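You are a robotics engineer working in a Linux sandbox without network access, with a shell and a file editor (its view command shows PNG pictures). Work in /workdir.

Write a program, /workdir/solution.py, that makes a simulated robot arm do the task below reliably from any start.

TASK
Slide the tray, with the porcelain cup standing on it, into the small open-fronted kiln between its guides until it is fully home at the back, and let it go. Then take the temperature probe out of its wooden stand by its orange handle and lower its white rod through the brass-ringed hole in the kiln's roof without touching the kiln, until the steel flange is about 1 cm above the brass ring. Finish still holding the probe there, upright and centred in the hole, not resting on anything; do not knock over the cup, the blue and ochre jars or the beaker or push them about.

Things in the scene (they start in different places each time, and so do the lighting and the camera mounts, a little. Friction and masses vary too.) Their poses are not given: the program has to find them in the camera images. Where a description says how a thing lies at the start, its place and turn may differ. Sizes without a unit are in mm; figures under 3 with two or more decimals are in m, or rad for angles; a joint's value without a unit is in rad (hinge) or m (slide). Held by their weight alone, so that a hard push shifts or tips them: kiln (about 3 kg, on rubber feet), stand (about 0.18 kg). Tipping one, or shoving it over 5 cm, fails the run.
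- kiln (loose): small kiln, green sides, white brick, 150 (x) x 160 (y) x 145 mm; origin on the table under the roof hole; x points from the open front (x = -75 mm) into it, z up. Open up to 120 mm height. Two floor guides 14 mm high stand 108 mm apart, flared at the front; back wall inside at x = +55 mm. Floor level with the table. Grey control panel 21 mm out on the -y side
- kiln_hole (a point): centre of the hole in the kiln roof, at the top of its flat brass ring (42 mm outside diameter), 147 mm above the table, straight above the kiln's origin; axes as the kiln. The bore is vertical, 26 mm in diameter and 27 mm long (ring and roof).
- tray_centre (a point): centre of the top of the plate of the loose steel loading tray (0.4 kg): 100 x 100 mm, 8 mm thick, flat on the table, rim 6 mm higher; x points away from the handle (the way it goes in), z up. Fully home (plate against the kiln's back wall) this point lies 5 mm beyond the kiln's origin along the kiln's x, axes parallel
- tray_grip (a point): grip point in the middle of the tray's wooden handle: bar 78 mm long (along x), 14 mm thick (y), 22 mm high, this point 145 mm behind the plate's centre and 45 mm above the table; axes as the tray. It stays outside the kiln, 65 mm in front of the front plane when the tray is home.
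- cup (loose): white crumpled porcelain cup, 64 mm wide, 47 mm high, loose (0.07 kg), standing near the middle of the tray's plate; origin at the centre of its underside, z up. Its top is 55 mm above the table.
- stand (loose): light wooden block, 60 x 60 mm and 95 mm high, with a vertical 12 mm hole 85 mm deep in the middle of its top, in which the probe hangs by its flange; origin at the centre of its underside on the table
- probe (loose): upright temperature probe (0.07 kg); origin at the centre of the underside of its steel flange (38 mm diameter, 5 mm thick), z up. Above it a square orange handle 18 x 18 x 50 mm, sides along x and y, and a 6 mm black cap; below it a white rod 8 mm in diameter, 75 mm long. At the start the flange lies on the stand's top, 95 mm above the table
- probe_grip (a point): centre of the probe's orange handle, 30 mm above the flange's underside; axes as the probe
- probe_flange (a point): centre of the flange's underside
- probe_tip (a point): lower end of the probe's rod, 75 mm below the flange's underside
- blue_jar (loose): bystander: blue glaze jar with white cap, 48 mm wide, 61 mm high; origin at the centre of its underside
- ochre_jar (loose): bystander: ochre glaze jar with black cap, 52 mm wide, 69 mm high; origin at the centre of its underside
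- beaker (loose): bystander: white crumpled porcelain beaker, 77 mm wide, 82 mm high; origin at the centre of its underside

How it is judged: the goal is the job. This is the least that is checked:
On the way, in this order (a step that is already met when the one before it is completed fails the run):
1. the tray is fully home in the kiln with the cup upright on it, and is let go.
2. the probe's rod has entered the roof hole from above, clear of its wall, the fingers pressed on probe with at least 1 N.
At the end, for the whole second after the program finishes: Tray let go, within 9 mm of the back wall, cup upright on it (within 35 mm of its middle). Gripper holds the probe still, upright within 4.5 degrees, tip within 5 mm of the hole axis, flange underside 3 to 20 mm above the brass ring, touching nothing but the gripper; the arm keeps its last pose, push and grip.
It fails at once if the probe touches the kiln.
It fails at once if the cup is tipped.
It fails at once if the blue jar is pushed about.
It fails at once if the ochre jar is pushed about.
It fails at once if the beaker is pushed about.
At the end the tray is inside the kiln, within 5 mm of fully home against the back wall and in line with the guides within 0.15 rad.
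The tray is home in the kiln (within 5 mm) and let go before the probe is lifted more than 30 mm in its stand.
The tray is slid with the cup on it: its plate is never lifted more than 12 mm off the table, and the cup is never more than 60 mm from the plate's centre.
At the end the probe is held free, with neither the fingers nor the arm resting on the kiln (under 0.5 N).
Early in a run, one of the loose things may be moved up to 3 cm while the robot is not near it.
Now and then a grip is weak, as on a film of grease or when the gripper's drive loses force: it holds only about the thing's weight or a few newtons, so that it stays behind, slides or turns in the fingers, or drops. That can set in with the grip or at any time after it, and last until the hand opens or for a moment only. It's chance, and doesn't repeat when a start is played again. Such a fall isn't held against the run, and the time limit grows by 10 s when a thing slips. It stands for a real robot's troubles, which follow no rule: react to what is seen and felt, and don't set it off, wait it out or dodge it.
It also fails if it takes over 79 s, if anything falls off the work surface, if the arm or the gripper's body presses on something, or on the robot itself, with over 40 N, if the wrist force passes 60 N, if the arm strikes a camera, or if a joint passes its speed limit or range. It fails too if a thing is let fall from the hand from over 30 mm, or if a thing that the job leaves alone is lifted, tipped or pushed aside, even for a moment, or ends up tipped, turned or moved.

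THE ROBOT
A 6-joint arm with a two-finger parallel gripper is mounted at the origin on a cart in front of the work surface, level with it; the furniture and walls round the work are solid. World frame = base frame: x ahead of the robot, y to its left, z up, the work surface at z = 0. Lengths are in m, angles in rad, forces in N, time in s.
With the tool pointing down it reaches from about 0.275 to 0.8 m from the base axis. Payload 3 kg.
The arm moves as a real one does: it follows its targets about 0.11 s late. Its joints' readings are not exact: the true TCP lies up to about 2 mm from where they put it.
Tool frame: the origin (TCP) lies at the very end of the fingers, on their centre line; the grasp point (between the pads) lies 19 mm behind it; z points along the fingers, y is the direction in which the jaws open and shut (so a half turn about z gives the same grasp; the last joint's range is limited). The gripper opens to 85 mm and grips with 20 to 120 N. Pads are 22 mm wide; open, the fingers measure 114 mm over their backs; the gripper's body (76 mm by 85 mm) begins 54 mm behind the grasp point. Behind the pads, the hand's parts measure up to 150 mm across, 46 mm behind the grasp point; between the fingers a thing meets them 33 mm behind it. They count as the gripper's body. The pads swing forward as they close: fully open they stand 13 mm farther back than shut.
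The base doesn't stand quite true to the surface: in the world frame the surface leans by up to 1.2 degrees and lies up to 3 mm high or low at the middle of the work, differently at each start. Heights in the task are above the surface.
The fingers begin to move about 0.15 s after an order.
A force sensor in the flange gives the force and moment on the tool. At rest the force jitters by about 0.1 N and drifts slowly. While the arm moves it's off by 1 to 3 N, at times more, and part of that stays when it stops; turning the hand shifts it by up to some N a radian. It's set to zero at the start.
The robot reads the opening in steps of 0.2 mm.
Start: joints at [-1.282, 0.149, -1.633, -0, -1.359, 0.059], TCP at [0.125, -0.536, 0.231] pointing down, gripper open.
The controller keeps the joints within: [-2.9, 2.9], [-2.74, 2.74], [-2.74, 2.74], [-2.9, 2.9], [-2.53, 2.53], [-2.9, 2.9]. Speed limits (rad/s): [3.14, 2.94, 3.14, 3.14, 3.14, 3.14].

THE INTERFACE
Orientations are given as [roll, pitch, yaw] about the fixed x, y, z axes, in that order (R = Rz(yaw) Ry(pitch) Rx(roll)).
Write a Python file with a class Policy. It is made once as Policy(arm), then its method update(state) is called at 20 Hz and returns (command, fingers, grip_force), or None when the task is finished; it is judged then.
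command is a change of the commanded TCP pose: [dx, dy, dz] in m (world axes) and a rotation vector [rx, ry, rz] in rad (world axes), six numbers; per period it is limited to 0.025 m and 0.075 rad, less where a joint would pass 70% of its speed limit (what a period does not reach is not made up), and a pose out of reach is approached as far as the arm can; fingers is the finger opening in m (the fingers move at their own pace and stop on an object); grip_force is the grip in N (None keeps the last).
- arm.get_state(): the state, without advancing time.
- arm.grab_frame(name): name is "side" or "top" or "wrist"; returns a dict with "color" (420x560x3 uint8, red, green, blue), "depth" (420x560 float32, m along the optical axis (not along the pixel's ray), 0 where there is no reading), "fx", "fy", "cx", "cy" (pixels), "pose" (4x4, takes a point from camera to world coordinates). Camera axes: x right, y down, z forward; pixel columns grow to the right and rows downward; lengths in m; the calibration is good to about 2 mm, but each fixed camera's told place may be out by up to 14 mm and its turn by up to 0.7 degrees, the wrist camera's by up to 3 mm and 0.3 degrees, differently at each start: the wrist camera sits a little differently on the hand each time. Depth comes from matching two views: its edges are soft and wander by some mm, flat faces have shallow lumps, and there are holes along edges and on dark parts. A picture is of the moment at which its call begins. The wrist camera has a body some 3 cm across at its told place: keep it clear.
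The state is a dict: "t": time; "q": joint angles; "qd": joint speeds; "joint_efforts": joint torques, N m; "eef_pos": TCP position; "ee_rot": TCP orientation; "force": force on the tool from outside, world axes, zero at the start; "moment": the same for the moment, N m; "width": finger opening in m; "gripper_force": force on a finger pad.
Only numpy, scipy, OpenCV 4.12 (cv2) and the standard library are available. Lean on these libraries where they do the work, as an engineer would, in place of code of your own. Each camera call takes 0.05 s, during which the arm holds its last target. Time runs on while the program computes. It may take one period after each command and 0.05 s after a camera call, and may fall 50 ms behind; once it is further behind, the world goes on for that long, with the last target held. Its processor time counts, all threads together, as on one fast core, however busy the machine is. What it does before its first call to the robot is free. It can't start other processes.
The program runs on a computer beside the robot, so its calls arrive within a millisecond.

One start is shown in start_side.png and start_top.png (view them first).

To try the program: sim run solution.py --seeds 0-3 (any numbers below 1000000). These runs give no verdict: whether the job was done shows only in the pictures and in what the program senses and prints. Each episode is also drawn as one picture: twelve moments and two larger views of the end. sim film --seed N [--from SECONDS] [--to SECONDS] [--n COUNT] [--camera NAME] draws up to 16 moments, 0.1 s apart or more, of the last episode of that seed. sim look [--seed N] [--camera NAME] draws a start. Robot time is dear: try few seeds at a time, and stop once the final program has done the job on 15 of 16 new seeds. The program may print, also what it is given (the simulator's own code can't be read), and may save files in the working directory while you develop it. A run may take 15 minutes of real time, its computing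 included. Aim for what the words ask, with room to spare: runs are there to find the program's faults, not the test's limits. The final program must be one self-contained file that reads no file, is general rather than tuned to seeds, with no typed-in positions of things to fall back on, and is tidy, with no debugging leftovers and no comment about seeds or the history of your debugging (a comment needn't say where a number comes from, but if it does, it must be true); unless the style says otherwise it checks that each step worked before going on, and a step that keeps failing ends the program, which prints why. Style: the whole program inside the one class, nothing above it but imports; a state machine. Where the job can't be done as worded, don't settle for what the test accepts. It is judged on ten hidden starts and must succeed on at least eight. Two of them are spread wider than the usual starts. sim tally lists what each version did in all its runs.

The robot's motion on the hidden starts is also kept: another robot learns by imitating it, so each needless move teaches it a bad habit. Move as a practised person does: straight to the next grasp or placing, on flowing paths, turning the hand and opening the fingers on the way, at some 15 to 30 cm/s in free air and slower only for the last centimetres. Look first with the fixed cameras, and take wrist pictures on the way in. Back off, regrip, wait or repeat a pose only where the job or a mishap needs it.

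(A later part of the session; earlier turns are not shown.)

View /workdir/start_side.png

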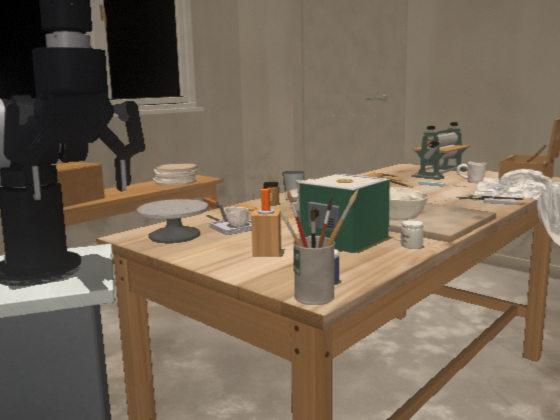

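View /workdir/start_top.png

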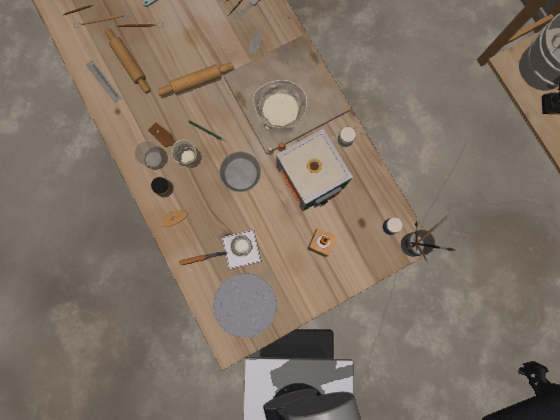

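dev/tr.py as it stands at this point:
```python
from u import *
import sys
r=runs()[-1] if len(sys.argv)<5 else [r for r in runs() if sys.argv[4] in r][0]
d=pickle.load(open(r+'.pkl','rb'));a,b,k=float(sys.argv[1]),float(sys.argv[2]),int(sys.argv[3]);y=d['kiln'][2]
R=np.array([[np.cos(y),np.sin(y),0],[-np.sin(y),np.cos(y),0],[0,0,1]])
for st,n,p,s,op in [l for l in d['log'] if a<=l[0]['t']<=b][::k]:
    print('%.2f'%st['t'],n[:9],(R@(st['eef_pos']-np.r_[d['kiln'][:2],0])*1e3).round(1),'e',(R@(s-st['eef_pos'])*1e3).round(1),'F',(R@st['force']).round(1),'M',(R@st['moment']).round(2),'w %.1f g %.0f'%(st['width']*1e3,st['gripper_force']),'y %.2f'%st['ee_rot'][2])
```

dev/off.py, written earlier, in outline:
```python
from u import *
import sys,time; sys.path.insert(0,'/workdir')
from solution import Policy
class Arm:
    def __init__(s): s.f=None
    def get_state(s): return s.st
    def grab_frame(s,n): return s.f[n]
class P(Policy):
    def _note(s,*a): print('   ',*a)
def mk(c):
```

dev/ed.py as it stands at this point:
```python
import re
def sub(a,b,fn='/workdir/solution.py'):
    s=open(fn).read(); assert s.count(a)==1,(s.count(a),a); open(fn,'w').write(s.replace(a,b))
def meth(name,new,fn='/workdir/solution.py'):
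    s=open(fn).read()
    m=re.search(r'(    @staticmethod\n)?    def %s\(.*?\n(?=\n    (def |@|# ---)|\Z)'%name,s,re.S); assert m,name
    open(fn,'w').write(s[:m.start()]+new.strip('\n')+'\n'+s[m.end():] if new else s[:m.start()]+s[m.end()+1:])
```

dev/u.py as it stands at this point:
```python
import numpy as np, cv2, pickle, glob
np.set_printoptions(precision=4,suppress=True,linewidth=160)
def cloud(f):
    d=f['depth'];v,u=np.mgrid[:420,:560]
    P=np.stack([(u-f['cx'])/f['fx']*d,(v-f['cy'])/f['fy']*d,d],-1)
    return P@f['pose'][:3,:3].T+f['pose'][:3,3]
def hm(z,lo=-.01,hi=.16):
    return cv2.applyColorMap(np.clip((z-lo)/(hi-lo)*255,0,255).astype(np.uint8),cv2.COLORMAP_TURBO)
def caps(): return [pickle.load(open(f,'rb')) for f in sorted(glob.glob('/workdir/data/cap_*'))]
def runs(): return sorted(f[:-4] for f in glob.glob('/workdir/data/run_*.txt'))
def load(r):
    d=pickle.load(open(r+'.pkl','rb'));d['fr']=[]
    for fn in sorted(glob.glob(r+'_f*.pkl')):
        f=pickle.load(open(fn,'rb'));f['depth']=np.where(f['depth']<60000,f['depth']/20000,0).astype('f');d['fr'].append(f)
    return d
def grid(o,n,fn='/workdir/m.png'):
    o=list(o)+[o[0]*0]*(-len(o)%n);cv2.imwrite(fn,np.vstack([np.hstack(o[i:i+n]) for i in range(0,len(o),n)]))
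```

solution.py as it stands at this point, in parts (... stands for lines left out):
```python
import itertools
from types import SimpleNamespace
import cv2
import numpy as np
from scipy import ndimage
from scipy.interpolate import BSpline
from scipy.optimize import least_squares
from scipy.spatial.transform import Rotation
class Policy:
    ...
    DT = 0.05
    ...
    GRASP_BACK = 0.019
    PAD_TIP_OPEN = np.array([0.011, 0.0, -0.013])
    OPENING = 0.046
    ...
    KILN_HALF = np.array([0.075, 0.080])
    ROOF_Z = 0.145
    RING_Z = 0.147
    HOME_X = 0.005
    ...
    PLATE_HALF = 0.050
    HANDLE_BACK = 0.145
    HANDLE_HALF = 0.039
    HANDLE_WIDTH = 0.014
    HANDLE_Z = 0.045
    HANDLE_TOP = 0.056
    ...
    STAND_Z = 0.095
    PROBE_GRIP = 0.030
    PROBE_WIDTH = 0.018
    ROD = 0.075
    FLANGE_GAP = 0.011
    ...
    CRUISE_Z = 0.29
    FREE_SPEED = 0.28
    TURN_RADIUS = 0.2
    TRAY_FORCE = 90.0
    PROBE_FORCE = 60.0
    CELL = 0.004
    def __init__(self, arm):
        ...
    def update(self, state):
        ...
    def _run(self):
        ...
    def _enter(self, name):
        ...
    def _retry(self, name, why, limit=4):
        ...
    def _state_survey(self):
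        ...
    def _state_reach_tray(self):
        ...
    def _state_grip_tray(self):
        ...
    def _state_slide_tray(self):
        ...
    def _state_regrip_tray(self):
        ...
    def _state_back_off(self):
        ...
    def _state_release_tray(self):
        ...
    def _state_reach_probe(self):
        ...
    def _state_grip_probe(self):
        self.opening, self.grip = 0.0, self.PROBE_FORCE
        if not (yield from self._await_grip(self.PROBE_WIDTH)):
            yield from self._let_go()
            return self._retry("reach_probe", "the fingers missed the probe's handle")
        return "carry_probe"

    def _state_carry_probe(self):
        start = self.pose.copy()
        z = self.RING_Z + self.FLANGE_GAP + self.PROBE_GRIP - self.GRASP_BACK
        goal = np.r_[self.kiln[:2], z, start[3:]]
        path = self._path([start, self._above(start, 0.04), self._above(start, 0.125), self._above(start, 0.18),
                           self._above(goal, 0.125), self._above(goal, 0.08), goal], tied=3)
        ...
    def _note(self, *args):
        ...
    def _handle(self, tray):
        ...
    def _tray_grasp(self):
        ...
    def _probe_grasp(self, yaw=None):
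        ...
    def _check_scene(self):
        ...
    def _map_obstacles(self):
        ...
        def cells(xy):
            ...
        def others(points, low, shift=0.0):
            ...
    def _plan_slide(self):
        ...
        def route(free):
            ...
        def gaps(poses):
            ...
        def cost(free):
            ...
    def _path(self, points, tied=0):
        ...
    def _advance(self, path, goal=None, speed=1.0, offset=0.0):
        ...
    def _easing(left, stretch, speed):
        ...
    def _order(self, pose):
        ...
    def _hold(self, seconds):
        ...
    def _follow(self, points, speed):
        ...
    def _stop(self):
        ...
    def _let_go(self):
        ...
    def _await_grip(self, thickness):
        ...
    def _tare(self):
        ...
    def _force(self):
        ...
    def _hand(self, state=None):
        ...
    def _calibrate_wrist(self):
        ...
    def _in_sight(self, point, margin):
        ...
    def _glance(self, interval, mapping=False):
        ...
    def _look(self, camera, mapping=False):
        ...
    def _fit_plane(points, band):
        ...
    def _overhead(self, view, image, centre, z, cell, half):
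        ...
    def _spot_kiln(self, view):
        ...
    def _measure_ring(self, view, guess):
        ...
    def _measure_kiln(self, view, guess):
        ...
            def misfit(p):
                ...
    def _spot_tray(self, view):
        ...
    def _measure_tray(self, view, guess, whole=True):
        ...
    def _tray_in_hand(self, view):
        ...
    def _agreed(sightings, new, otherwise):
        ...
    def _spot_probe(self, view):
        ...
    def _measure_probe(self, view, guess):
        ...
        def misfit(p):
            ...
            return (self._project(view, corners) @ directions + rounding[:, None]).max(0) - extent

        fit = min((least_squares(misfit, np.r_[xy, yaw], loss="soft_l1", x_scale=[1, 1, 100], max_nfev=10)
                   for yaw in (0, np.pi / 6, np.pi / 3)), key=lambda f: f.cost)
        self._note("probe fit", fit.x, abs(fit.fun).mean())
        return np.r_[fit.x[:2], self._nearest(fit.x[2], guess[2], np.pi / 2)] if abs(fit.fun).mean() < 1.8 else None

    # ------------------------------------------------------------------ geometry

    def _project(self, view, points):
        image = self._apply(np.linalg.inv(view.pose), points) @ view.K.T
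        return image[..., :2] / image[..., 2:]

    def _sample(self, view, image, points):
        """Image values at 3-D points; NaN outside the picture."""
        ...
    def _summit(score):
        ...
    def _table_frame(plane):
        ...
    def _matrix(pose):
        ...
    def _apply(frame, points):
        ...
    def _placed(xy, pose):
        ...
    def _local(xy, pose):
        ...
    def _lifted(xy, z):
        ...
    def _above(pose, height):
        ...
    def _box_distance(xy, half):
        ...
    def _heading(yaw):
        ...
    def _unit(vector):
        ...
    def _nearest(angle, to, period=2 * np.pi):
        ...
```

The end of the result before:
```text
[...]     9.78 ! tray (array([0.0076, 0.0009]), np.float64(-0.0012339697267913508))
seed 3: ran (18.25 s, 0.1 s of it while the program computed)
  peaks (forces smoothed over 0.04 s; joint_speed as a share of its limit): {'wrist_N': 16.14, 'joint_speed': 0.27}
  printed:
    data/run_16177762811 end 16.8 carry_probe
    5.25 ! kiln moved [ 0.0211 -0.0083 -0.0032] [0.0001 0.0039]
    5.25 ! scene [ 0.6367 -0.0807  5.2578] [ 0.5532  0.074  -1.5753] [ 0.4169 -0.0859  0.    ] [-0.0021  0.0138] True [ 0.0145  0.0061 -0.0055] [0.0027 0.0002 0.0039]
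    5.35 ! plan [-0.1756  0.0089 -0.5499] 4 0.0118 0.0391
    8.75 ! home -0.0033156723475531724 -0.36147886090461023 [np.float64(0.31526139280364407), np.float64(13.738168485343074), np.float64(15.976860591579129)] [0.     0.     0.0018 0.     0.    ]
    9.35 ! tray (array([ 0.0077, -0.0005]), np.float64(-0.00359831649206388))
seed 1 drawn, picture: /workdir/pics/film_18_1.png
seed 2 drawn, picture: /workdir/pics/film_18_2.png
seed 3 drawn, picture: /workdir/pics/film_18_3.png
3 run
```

```bash
cd /workdir/dev; grep -v ' !' ../data/run_16187768106.txt | sed -n '5,200p'; python3 tr.py 5 9.9 2 16187768106;python3 tr.py 12 14.5 2 16187768106; cat > z.py <<'E'
from off import *
P._note=lambda *a:None
o=[]
for r in runs()[-3:]:
    d=load(r);V=[v for p,v in views(d,lambda f:f['n']=='wrist' and f['name']=='carry_probe')];p=mk({'st':None})
    for i in (0,5,9,-4):
        v=V[i];im=v.colour[150:420,180:450,::-1].copy();im=cv2.resize(np.clip(im*1.3,0,255).astype('uint8'),(400,400))
        Q=p._apply(np.linalg.inv(v.hand),v.points.reshape(-1,3));k=abs(Q[:,1])<.003;pl=np.zeros((400,150,3),'uint8')
        for q,c in zip(Q[k],v.colour.reshape(-1,3)[k]): cv2.circle(pl,(int(60+q[0]*2500),int(130+q[2]*2500)),0,(0,128,255) if c[0]>2*int(c[2]) else (255,255,255))
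        for a in ([(0,-44),(9,-44),(9,6),(19,6),(19,11),(4,11),(4,86),(0,86)],): cv2.polylines(pl,[(np.array(a)*2.5+[60,130]).astype(int)],False,(0,160,0))
        o.append(np.hstack([im,pl]))
grid(o,4)
E
python3 z.py
```

View /workdir/m.png

```text
0.00 probe score 0.2192550152540207
0.00 STATE reach_tray
3.02 kiln [ 0.6777 -0.0577  5.1119] [ 0.0001 -0.0002] 0.002973304851189018 0.1472621113061905 45 43
3.33 kiln [ 0.6775 -0.0572  5.1103] [ 0.0003 -0.001 ] 0.001765597847833234 0.14722873270511627 44 44
3.62 handle [0.0716 0.0142] [0.5038 0.192 ] -2.091195972757884
3.92 handle [0.0731 0.0132] [0.5037 0.1931] -2.0876828749948224
4.22 handle [0.0745 0.0121] [0.5042 0.1942] -2.0986057837777814
4.53 handle [0.0737 0.0128] [0.504  0.1938] -2.0951569398217877
5.17 STATE grip_tray
5.22 kiln [ 0.6878 -0.0549  5.1083] [ 0.0015 -0.0009] 0.0014062307347883574 0.14619414508342743 44 44
5.22 probe score 0.25305622816085815
5.62 STATE slide_tray
5.62 handle [0.0733 0.0133] [0.5057 0.1947] -2.0462806542688092
6.03 handle [0.0731 0.0131] [0.5166 0.1995] -1.9445783217721662
6.42 handle [0.0732 0.0132] [0.5353 0.2085] -1.6529240926080426
6.83 handle [0.0733 0.0131] [0.5467 0.2165] -1.3707143068313599
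7.22 handle [0.0729 0.0133] [0.5763 0.2008] -1.1645551919937134
7.62 handle [0.0731 0.0132] [0.5875 0.1587] -1.1242260932922363
8.03 handle [0.0733 0.0136] [0.6038 0.1231] -1.1164618730545044
8.43 handle [0.0738 0.0134] [0.617  0.0887] -1.1206910610198975
8.82 handle [0.0736 0.0136] [0.6222 0.0771] -1.1165064573287964
9.18 STATE release_tray
9.47 STATE reach_probe
9.78 handle [0.0764 0.0136] [0.6252 0.0696] 5.109885279332296
10.68 stand 0.094357766
10.68 probe fit [ 0.4561 -0.0764 -0.0579] 0.6654606792334002
10.93 stand 0.09453551
10.93 probe fit [ 0.4562 -0.0764  1.588 ] 0.283335749329271
11.18 stand 0.2260477
11.18 probe fit [ 0.4633 -0.0044  0.3195] 23.99298112033715
11.43 stand 0.2498721
11.43 probe fit [ 0.4463 -0.0016  0.0168] 45.924502693922605
12.28 STATE grip_probe
12.72 STATE carry_probe
14.82 ring [ 0.6783 -0.0579  0.1474] 0.1622526914670831
15.12 ring [ 0.678  -0.0579  0.1472] 0.11165032530493502
15.43 ring [ 0.6774 -0.0578  0.1472] 0.08110936657667195
15.72 ring [ 0.6772 -0.0579  0.1472] 0.06145864707419724
16.02 ring [ 0.6772 -0.058   0.1471] 0.042208647074197136
16.32 ring [ 0.6772 -0.0583  0.1471] 0.02295864707419698
16.62 ring [ 0.6772 -0.0581  0.1471] 0.0037086470741968247
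5.03 reach_tra [-299.4  -61.8   42.7] e [  0.8  -0.9 -12.7] F [-1.8 -0.6 -0.7] M [-0.02 -0.03  0.  ] w 45.9 g 0 y 1.05
5.12 reach_tra [-299.4  -62.4   34.4] e [ 0.7 -0.4 -5.6] F [-1.3 -0.9 -0.5] M [ 0.   -0.02  0.01] w 45.9 g 0 y 1.05
5.22 grip_tray [-298.8  -62.8   30.6] e [ 0.2  0.  -1.8] F [-1.8 -1.4  0.1] M [ 0.   -0.03 -0.  ] w 45.9 g 0 y 1.05
5.38 grip_tray [-298.7  -62.6   29.9] e [ 0.  -0.2 -1.1] F [-2.5 -1.2  0.4] M [ 0.01 -0.03 -0.  ] w 40.2 g 0 y 1.05
5.47 grip_tray [-298.6  -62.5   29.9] e [-0.  -0.2 -1.1] F [-2.1 -1.2  0.6] M [ 0.   -0.04  0.  ] w 25.3 g 0 y 1.05
5.58 grip_tray [-298.5  -62.4   30. ] e [-0.1 -0.3 -1.1] F [-2.1 -1.   4.2] M [-0.04 -0.07  0.03] w 12.5 g 88 y 1.05
5.72 slide_tra [-298.5  -62.4   30. ] e [0.1 3.3 0.2] F [-2.7 -0.4  4.1] M [0.01 0.06 0.03] w 12.5 g 88 y 1.05
5.83 slide_tra [-298.5  -62.8   28.9] e [ 0.8 11.5  1.9] F [-3.9 -2.3  9.8] M [-0.6   0.02 -0.22] w 12.5 g 89 y 1.06
5.92 slide_tra [-298.6  -59.1   28.2] e [ 1.8 16.5  3.6] F [-2.2 -6.1 11. ] M [-1.31 -0.49 -0.31] w 12.5 g 89 y 1.09
6.03 slide_tra [-298.8  -50.5   29.1] e [ 3.3 15.8  3.4] F [-2.5 -2.8  7.1] M [-0.78 -0.24 -0.19] w 12.5 g 88 y 1.15
6.17 slide_tra [-299.   -40.9   29.4] e [ 4.4 10.7  3.5] F [-2.9 -3.1  5.4] M [-0.58 -0.22 -0.2 ] w 12.5 g 88 y 1.24
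6.28 slide_tra [-299.1  -35.7   29.8] e [4.9 9.1 3.5] F [-1.  -3.2  3. ] M [-0.35 -0.12 -0.17] w 12.5 g 88 y 1.32
6.38 slide_tra [-299.2  -31.4   30. ] e [4.4 7.8 3.5] F [-2.9 -2.9  2.3] M [-0.21 -0.06 -0.12] w 12.5 g 88 y 1.40
6.53 slide_tra [-299.3  -27.1   30.2] e [1.6 7.1 3.5] F [-1.6 -3.4  1.2] M [-0.18  0.01 -0.17] w 12.5 g 88 y 1.50
6.62 slide_tra [-299.3  -24.8   30.3] e [-2.1  8.9  3.6] F [-1.6 -3.4  1.3] M [-0.08 -0.03 -0.11] w 12.5 g 88 y 1.57
6.72 slide_tra [-299.8  -21.3   30.4] e [-3.8 12.7  3.5] F [-2.2 -2.1 -0.2] M [-0.05 -0.   -0.09] w 12.5 g 88 y 1.64
6.83 slide_tra [-301.9  -15.9   30.6] e [ 6.3 20.1  3.3] F [-1.9 -2.7 -0.6] M [ 0.02  0.15 -0.1 ] w 12.5 g 88 y 1.72
6.97 slide_tra [-302.1   -4.6   30.6] e [20.8 13.2  3.2] F [-3.1 -4.   0.5] M [-0.03  0.27 -0.12] w 12.5 g 88 y 1.82
7.08 slide_tra [-294.6    3.5   30.6] e [26.5  4.1  2.9] F [-3.1 -1.4  0. ] M [0.11 0.3  0.02] w 12.5 g 88 y 1.88
7.17 slide_tra [-281.7    6.1   30.2] e [23.5 -0.3  3.4] F [-3.5 -1.5  2.8] M [0.14 0.14 0.05] w 12.5 g 88 y 1.91
7.33 slide_tra [-265.8    4.9   30.1] e [19.7 -1.6  3.5] F [-4.  -1.9  1.7] M [0.17 0.25 0.06] w 12.5 g 88 y 1.94
7.42 slide_tra [-255.8    3.2   30.1] e [19.6 -1.7  3.5] F [-2.4 -2.4  0.6] M [0.26 0.29 0.07] w 12.5 g 88 y 1.95
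7.53 slide_tra [-244.     1.5   30.1] e [17.6 -1.3  3.5] F [-2.2 -1.1  1.2] M [0.3  0.27 0.08] w 12.5 g 88 y 1.96
7.62 slide_tra [-232.5   -0.3   30.1] e [18.6  0.1  3.2] F [-2.2 -2.  -1.7] M [0.18 0.23 0.07] w 12.5 g 88 y 1.97
7.78 slide_tra [-219.    -2.7   30.7] e [15.1  2.4  2.1] F [-4.1 -2.  -4.4] M [0.04 0.44 0.05] w 12.5 g 88 y 1.97
7.88 slide_tra [-209.    -2.4   32.6] e [15.   2.1 -0.2] F [-1.5 -2.7 -5.6] M [-0.04  0.68  0.01] w 12.5 g 88 y 1.97
7.97 slide_tra [-198.3   -0.1   36. ] e [14.4 -0.2 -4.1] F [-1.6 -1.7 -4.1] M [0.02 0.58 0.04] w 12.5 g 88 y 1.97
8.12 slide_tra [-184.5    0.7   35.7] e [13.  -1.  -4.3] F [-2.2 -1.9 -3.7] M [0.02 0.65 0.03] w 12.5 g 88 y 1.97
8.22 slide_tra [-176.1   -0.1   33.7] e [14.7 -0.1 -2.8] F [-1.4 -2.8 -5.3] M [-0.01  0.65  0.02] w 12.5 g 88 y 1.97
8.32 slide_tra [-166.    -0.3   32.4] e [12.8  0.  -2. ] F [-1.6 -1.6 -5.2] M [0.   0.63 0.03] w 12.5 g 88 y 1.97
8.43 slide_tra [-156.5   -0.3   31.5] e [ 7.2  0.  -1.5] F [-0.2 -0.9 -4.8] M [0.   0.56 0.02] w 12.5 g 88 y 1.97
8.57 slide_tra [-149.6   -0.5   30.6] e [ 2.7  0.3 -1.1] F [-1.4 -2.2 -5.9] M [-0.    0.61  0.03] w 12.5 g 88 y 1.97
8.68 slide_tra [-147.4   -0.5   30.3] e [ 3.   0.3 -1.2] F [-2.1 -1.6 -4.6] M [0.02 0.59 0.04] w 12.5 g 88 y 1.97
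8.78 slide_tra [-145.1   -0.3   30. ] e [ 3.2  0.1 -1.4] F [-1.3 -1.7 -4.8] M [0.01 0.53 0.03] w 12.5 g 88 y 1.97
8.93 slide_tra [-141.7   -0.2   29.5] e [ 3.  -0.1 -1.2] F [-1.7 -1.4 -4.1] M [0.05 0.43 0.02] w 12.5 g 88 y 1.97
9.03 slide_tra [-139.6   -0.1   29.2] e [ 3.4 -0.1 -1.3] F [-1.6 -2.6 -3.3] M [0.08 0.34 0.03] w 12.5 g 88 y 1.97
9.12 slide_tra [-137.4    0.1   29. ] e [ 3.7 -0.4 -1.1] F [-10.4   0.1  -0.7] M [0.38 1.9  0.02] w 12.5 g 88 y 1.97
9.22 release_t [-137.3    0.6   28.9] e [-0.1 -0.2 -0. ] F [-12.5  -0.5   0.3] M [ 0.36  2.06 -0.11] w 12.5 g 89 y 1.97
9.32 release_t [-137.2    0.6   29. ] e [-0.2 -0.2 -0.2] F [-9.6 -0.5 -0.4] M [ 0.37  1.56 -0.1 ] w 12.5 g 88 y 1.97
9.43 release_t [-137.     0.5   29.1] e [-0.4 -0.2 -0.2] F [-0.5 -2.6  0.2] M [-0.01 -0.09  0.02] w 25.7 g 0 y 1.97
9.53 reach_pro [-137.     0.6   29.1] e [-0.3 -0.2  4.3] F [-0.9 -2.9  0. ] M [ 0.01 -0.03  0.01] w 40.7 g 0 y 1.97
9.62 reach_pro [-137.3   -0.6   29.1] e [ 0.1  0.9 14.8] F [-1.7 -2.1  0.9] M [ 0.04 -0.03  0.04] w 45.9 g 0 y 1.97
9.72 reach_pro [-137.9   -2.7   33.2] e [ 0.9  2.9 27.2] F [-0.8 -1.6 -1.6] M [-0.01 -0.02  0.02] w 45.9 g 0 y 1.97
9.88 reach_pro [-136.8   -0.8   55.8] e [ 0.1  0.8 34.2] F [-1.4 -2.1 -2.3] M [ 0.   -0.01  0.02] w 45.9 g 0 y 1.97
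12.03 reach_pro [ -66.1 -210.9  121.4] e [ -1.2  -1.3 -16.3] F [-1.2 -1.1 -0.5] M [ 0.01 -0.02  0.  ] w 45.9 g 0 y 1.55
12.12 reach_pro [ -66.4 -211.5  111.8] e [-1.  -0.7 -9.8] F [-2.1 -1.1 -1.1] M [-0.01 -0.02  0.01] w 45.9 g 0 y 1.55
12.22 reach_pro [ -66.7 -212.1  105.1] e [-0.7 -0.1 -3.9] F [-1.1 -1.  -0.4] M [-0.   -0.02  0.02] w 45.9 g 0 y 1.55
12.32 grip_prob [ -66.8 -212.4  102.5] e [-0.5  0.2 -1.4] F [-1.2 -1.3 -0. ] M [ 0.01 -0.02  0.01] w 45.9 g 0 y 1.55
12.43 grip_prob [ -66.7 -212.2  102.2] e [-0.6  0.  -1. ] F [-1.5 -1.   0.2] M [ 0.02 -0.02  0.01] w 45.9 g 0 y 1.55
12.53 grip_prob [ -66.7 -212.2  102.2] e [-0.6 -0.  -1. ] F [-1.  -1.2  0.4] M [ 0.01 -0.02  0.01] w 32.7 g 0 y 1.55
12.62 grip_prob [ -66.7 -212.3  102.1] e [-0.6  0.1 -0.9] F [-2.2 -2.1  6.6] M [-0.23  0.16  0.  ] w 17.9 g 9 y 1.55
12.72 carry_pro [ -66.5 -212.2  102.2] e [-0.9 -0.1  0.5] F [-3.2 -0.4 10.2] M [ 0.18  0.5  -0.01] w 17.3 g 60 y 1.55
12.88 carry_pro [ -66.5 -212.2  102.1] e [-0.8 -0.   8.1] F [-1.  -1.5  0.8] M [ 0.06 -0.03 -0.  ] w 17.5 g 43 y 1.55
12.97 carry_pro [ -67.1 -213.4  102.3] e [ 0.   1.  19.9] F [-1.1  0.2 -2.4] M [ 0.46 -0.21  0.01] w 17.9 g 13 y 1.55
13.12 carry_pro [ -68.8 -216.2  114.6] e [ 1.8  3.7 22.6] F [-2.  -2.  -1.1] M [-0.01 -0.01  0.01] w 17.9 g 13 y 1.55
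13.22 carry_pro [ -67.6 -214.   128. ] e [ 0.8  1.5 21.1] F [-1.9 -1.4 -1.5] M [-0.   -0.03  0.01] w 17.9 g 13 y 1.55
13.32 carry_pro [ -67.2 -213.2  142.3] e [ 0.6  0.5 21.9] F [-1.6 -1.6 -1.3] M [-0.09  0.    0.02] w 17.9 g 13 y 1.55
13.47 carry_pro [ -66.8 -212.3  158.3] e [ 0.3 -0.4 17.9] F [-1.9 -1.2 -1.8] M [ 0.02 -0.02  0.03] w 17.9 g 13 y 1.55
13.57 carry_pro [ -67.1 -212.8  169.9] e [ 0.8 -0.1 19.8] F [-1.5 -1.6 -1.7] M [-0.02 -0.01  0.01] w 17.9 g 13 y 1.55
13.72 carry_pro [ -66.8 -212.1  188.3] e [ 0.8 -0.9 27.2] F [-2.1 -2.  -2.5] M [ 0.   -0.02  0.02] w 17.9 g 13 y 1.55
13.82 carry_pro [ -67.1 -212.8  203.7] e [ 1.3 -0.4 32.1] F [-0.5 -1.6 -2.3] M [-0.02 -0.    0.01] w 17.9 g 13 y 1.55
13.93 carry_pro [ -66.7 -212.7  225.4] e [ 1.1 -0.6 28.5] F [-2.1 -1.3 -0.4] M [ 0.01 -0.01  0.02] w 17.9 g 13 y 1.55
14.07 carry_pro [ -65.8 -212.3  247.9] e [ 1.9  4.  16.8] F [-1.6 -1.4 -0.7] M [ 0.   -0.03  0.01] w 17.9 g 13 y 1.55
14.18 carry_pro [ -65.  -211.3  260.1] e [ 6.  17.7 13. ] F [-2.3 -1.9 -1.5] M [-0.07  0.04  0.02] w 17.9 g 13 y 1.55
14.32 carry_pro [ -57.3 -197.6  278.1] e [ 7.7 32.7  2.3] F [-2.3 -1.6 -1.3] M [-0.07  0.02  0.02] w 17.9 g 13 y 1.55
14.43 carry_pro [ -50.1 -181.1  284.5] e [ 9.2 42.6 -0.8] F [-1.4 -2.6 -1.3] M [-0.09  0.02  0.01] w 17.9 g 13 y 1.54
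```

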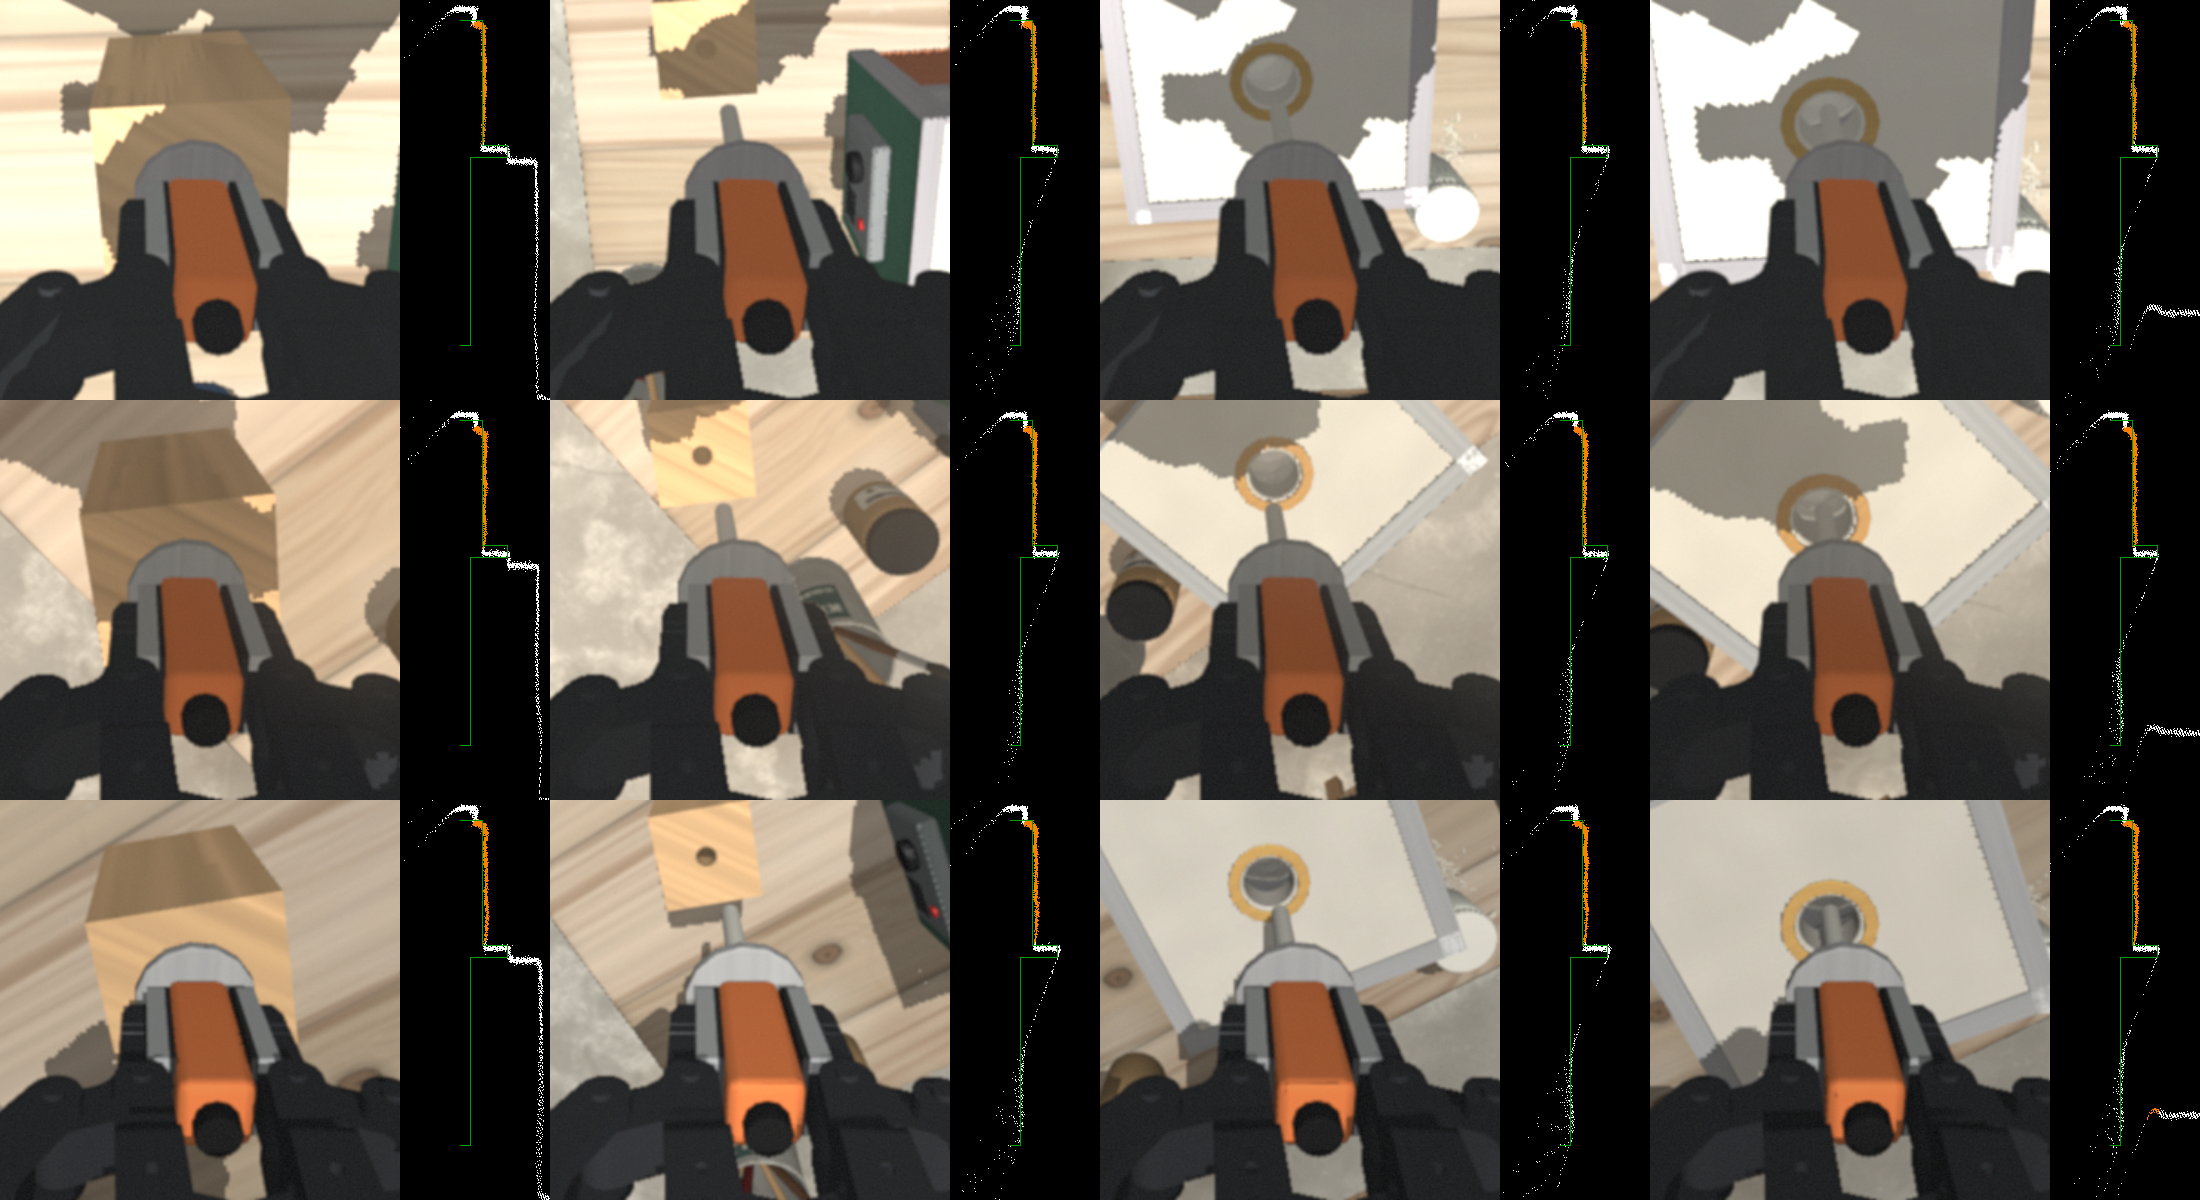

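```bash
cd /workdir/dev; cat > e1.py <<'E'
from ed import *
sub('''    # ------------------------------------------------------------------ geometry
''','''    def _probe_in_hand(self, view):
        """[x, y, z, tilt] of the held probe's flange in the tool frame, from its handle's near face and its flange."""
        points = self._apply(np.linalg.inv(view.hand), view.points[180:, 230:400])
        close = (abs(points - [0, 0, -0.005]) < [0.05, 0.014, 0.055]).all(2)
        orange = close & (view.warmth[180:, 230:400] > 0.45) & (view.redness[180:, 230:400] > 0.36)
        if orange.sum() < 400:
            return None
        y = np.percentile(points[orange, 1], [3, 97]).mean()
        middle = close & (abs(points[..., 1] - y) < 0.004)
        face = points[middle & orange][:, ::2]
        for _ in range(2):
            if len(face) < 60:
                return None
            line = cv2.fitLine(face.astype(np.float32), cv2.DIST_WELSCH, 0.002, 1e-5, 1e-3).ravel()
            axis = np.r_[line[2:], self._nearest(np.arctan2(line[1], line[0]), np.pi / 2, np.pi)]
            along = self._local(face, axis)[:, 0]
            low = np.percentile(along, 99)
            face = face[(along > low - 0.041) & (along < low - 0.002)]
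        steel = self._local(points[middle & ~orange][:, ::2], axis)
        flange = steel[(abs(steel[:, 1] + 0.005) < 0.003) & (abs(steel[:, 0] - low) < 0.008), 0]
        if len(flange) < 20:
            return None
        x, z = self._placed(np.array([np.median(flange) + 0.005, self.PROBE_WIDTH / 2]), axis)
        return np.array([x, y, z, np.pi / 2 - axis[2]])

    # ------------------------------------------------------------------ geometry
''')
E
python3 e1.py; cat > z.py <<'E'
from off import *
P._note=lambda *a:None
for r in runs()[-3:]:
    d=load(r);print(r,[round(l[0]['gripper_force']) for l in d['log'] if l[1]=='carry_probe'][::4])
    for p,v in list(views(d,lambda f:f['n']=='wrist' and f['name']=='carry_probe'))[::2]:
        t=time.process_time();print(v.t,p._probe_in_hand(v)*[1e3,1e3,1e3,57.3],time.process_time()-t)
d=load([r for r in runs() if '16187768106' in r][0])
for l in d['log']:
    if 7.3<l[0]['t']<8.4: print(round(l[0]['t'],2),l[0]['qd'].round(3),l[0]['joint_efforts'].round(1),(l[3]-l[0]['eef_pos'])[2].round(4))
E
python3 z.py; python3 - <<'E'
from u import *
from scipy.optimize import least_squares
from scipy.spatial.transform import Rotation as R
L=[l[0] for r in runs() for l in pickle.load(open(r+'.pkl','rb'))['log'][::10]]
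q=np.array([s['q'] for s in L]);p=np.array([s['eef_pos'] for s in L]);print(q.min(0),q.max(0))
def f(x):
    a=-q[:,1];b=a-q[:,2]*x[5]
    r=x[0]*np.sin(a)+x[1]*np.sin(b)+x[6]*np.cos(b)+x[7];z=x[2]+x[0]*np.cos(a)+x[1]*np.cos(b)-x[6]*np.sin(b)
    return np.r_[np.hypot(r,x[3])-np.hypot(p[:,0],p[:,1]),z-p[:,2]]
o=least_squares(f,[.4,.4,0,0.01,0,1,0,0]);print(o.x,abs(o.fun).mean())
E
```

```text
/workdir/data/run_16177762811 [60, 58, 59, 59, 59, 59, 59, 59, 59, 59, 59, 59, 59, 59, 59, 59, 59, 59, 59, 59]
12.2 [ 0.5611  0.214  12.7547 -0.0716] 0.010039863999999898
12.8 [ 0.651   0.2491 12.6747 -0.0497] 0.007030246000000018
13.4 [ 0.8469  0.2754 12.7056  0.4169] 0.006213033999999951
14.0 [ 0.4684  0.2417 12.6462 -0.2699] 0.009281834999999905
14.6 [ 0.7073  0.2624 12.7485  0.2732] 0.00947433200000014
15.2 [ 0.5967  0.2334 12.6841 -0.1371] 0.007291896999999992
15.8 [ 0.6847  0.2472 12.7959  0.1483] 0.0064873260000000155
16.8 [ 0.7969  0.2595 12.7571  0.0738] 0.0091796930000001
/workdir/data/run_16180452837 [60, 58, 59, 59, 59, 59, 59, 59, 59, 59, 59, 59, 59, 59, 59, 59, 59, 59, 59, 59, 59]
12.6833 [ 0.8039  0.1367 14.4806 -0.1809] 0.007798687000000193
13.2833 [ 0.6569  0.1788 14.3095 -0.4722] 0.007405432000000101
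13.8833 [ 0.7178  0.2066 14.3361 -0.3947] 0.009833975999999911
14.4833 [ 0.5377  0.1607 14.2833 -0.7022] 0.008967221000000025
15.0833 [ 1.0702  0.1715 14.487  -0.0318] 0.006976440999999944
15.6833 [ 0.6792  0.1069 14.4568 -0.4518] 0.006297809999999959
16.2833 [ 0.721   0.1616 14.1321 -0.3437] 0.008729558000000193
17.3833 [ 0.6813  0.1235 14.3263 -0.5203] 0.009782017999999892
/workdir/data/run_16187768106 [60, 13, 13, 13, 13, 13, 13, 13, 13, 13, 13, 13, 13, 13, 13, 13, 13, 13, 13, 13]
12.725 [ 2.0142  0.1398 12.6303  1.1154] 0.007507646999999951
13.325 [ 1.8179  0.1736 12.6155  1.0402] 0.008533432000000118
13.925 [ 1.8097  0.1567 12.6193  0.9796] 0.009669199999999822
14.525 [ 1.6541  0.1155 12.4026  0.7033] 0.0066172079999999855
15.125 [ 1.819   0.164  12.5315  0.6952] 0.008277064000000056
15.725 [ 1.6925  0.1758 12.6154  0.7042] 0.006266657000000064
16.325 [ 1.5792  0.128  12.4331  0.5076] 0.009175879999999914
17.325 [ 1.5952  0.1417 12.499   0.5294] 0.009726450999999914
7.33 [-0.129 -0.001  0.001  0.    -0.018 -0.269] [-16.6 -26.7  22.1  -3.6  -2.9  -0.9] 0.0035
7.38 [-0.168  0.    -0.     0.008 -0.032 -0.294] [-19.5 -34.9  20.9  -3.4  -2.5  -0.8] 0.0035
7.42 [-0.191 -0.001 -0.    -0.002 -0.017 -0.277] [-17.4 -42.8  19.8  -3.3  -2.4  -0.8] 0.0035
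7.47 [-0.199 -0.    -0.001  0.002 -0.011 -0.266] [-16.  -50.2  18.7  -3.2  -2.5  -0.8] 0.0035
7.53 [-0.195  0.    -0.001 -0.001 -0.007 -0.247] [-15.3 -56.6  18.2  -3.   -2.6  -0.8] 0.0035
7.58 [-0.191  0.001 -0.001 -0.001 -0.013 -0.233] [-14.9 -61.4  18.8  -2.9  -2.5  -0.8] 0.0034
7.62 [-0.185 -0.001 -0.     0.002 -0.014 -0.214] [-14.7 -63.5  21.   -2.7  -2.5  -0.8] 0.0032
7.72 [-0.125 -0.011  0.     0.005 -0.012 -0.155] [-14.5 -56.9  27.6  -2.3  -2.3  -0.9] 0.0025
7.78 [-0.15   0.003  0.01   0.    -0.014 -0.167] [-17.5 -52.2  33.4  -2.2  -2.3  -0.8] 0.0021
7.83 [-0.169  0.001  0.044  0.005 -0.022 -0.172] [-15.8 -42.8  34.3  -2.   -2.1  -0.8] 0.0013
7.88 [-0.167  0.     0.069 -0.004 -0.012 -0.172] [-14.8 -31.1  33.6  -1.8  -2.   -0.9] -0.0002
7.92 [-0.167 -0.     0.08  -0.002 -0.01  -0.163] [-14.4 -16.8  32.1  -1.6  -2.1  -0.8] -0.0021
7.97 [-0.164  0.014  0.082  0.001 -0.008 -0.164] [-14.4  -4.7  31.1  -1.4  -2.2  -0.8] -0.0041
8.03 [-0.163  0.049  0.082 -0.    -0.014 -0.161] [-14.5  -3.6  30.2  -1.2  -2.3  -0.8] -0.0052
8.12 [-0.111  0.068  0.045 -0.001 -0.013 -0.128] [-14.6 -10.5  31.2  -0.8  -2.2  -0.9] -0.0043
8.18 [-0.139  0.077  0.058  0.001 -0.02  -0.151] [-17.5 -10.1  33.3  -0.5  -2.2  -0.8] -0.0035
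8.22 [-0.157  0.08   0.075 -0.001 -0.018 -0.154] [-15.9 -11.7  33.   -0.3  -2.1  -0.8] -0.0028
8.28 [-0.161  0.081  0.082 -0.    -0.016 -0.156] [-14.9 -12.6  32.3  -0.1  -2.1  -0.8] -0.0023
8.32 [-0.16   0.076  0.085  0.    -0.017 -0.153] [-14.1 -13.2  31.8   0.2  -2.2  -0.8] -0.002
8.38 [-0.152  0.071  0.08   0.001 -0.014 -0.14 ] [-12.7 -14.2  31.2   0.4  -2.2  -0.8] -0.0017
[-1.2821 -0.207  -2.1284 -0.0094 -1.5701 -2.2591] [ 0.4308  0.5653 -1.0777  0.0193 -0.934   0.0589]
[ 703.9883 -704.1014    0.3314    0.4585   -0.        0.0007    0.4956    0.5935] 0.039158875746253284
```

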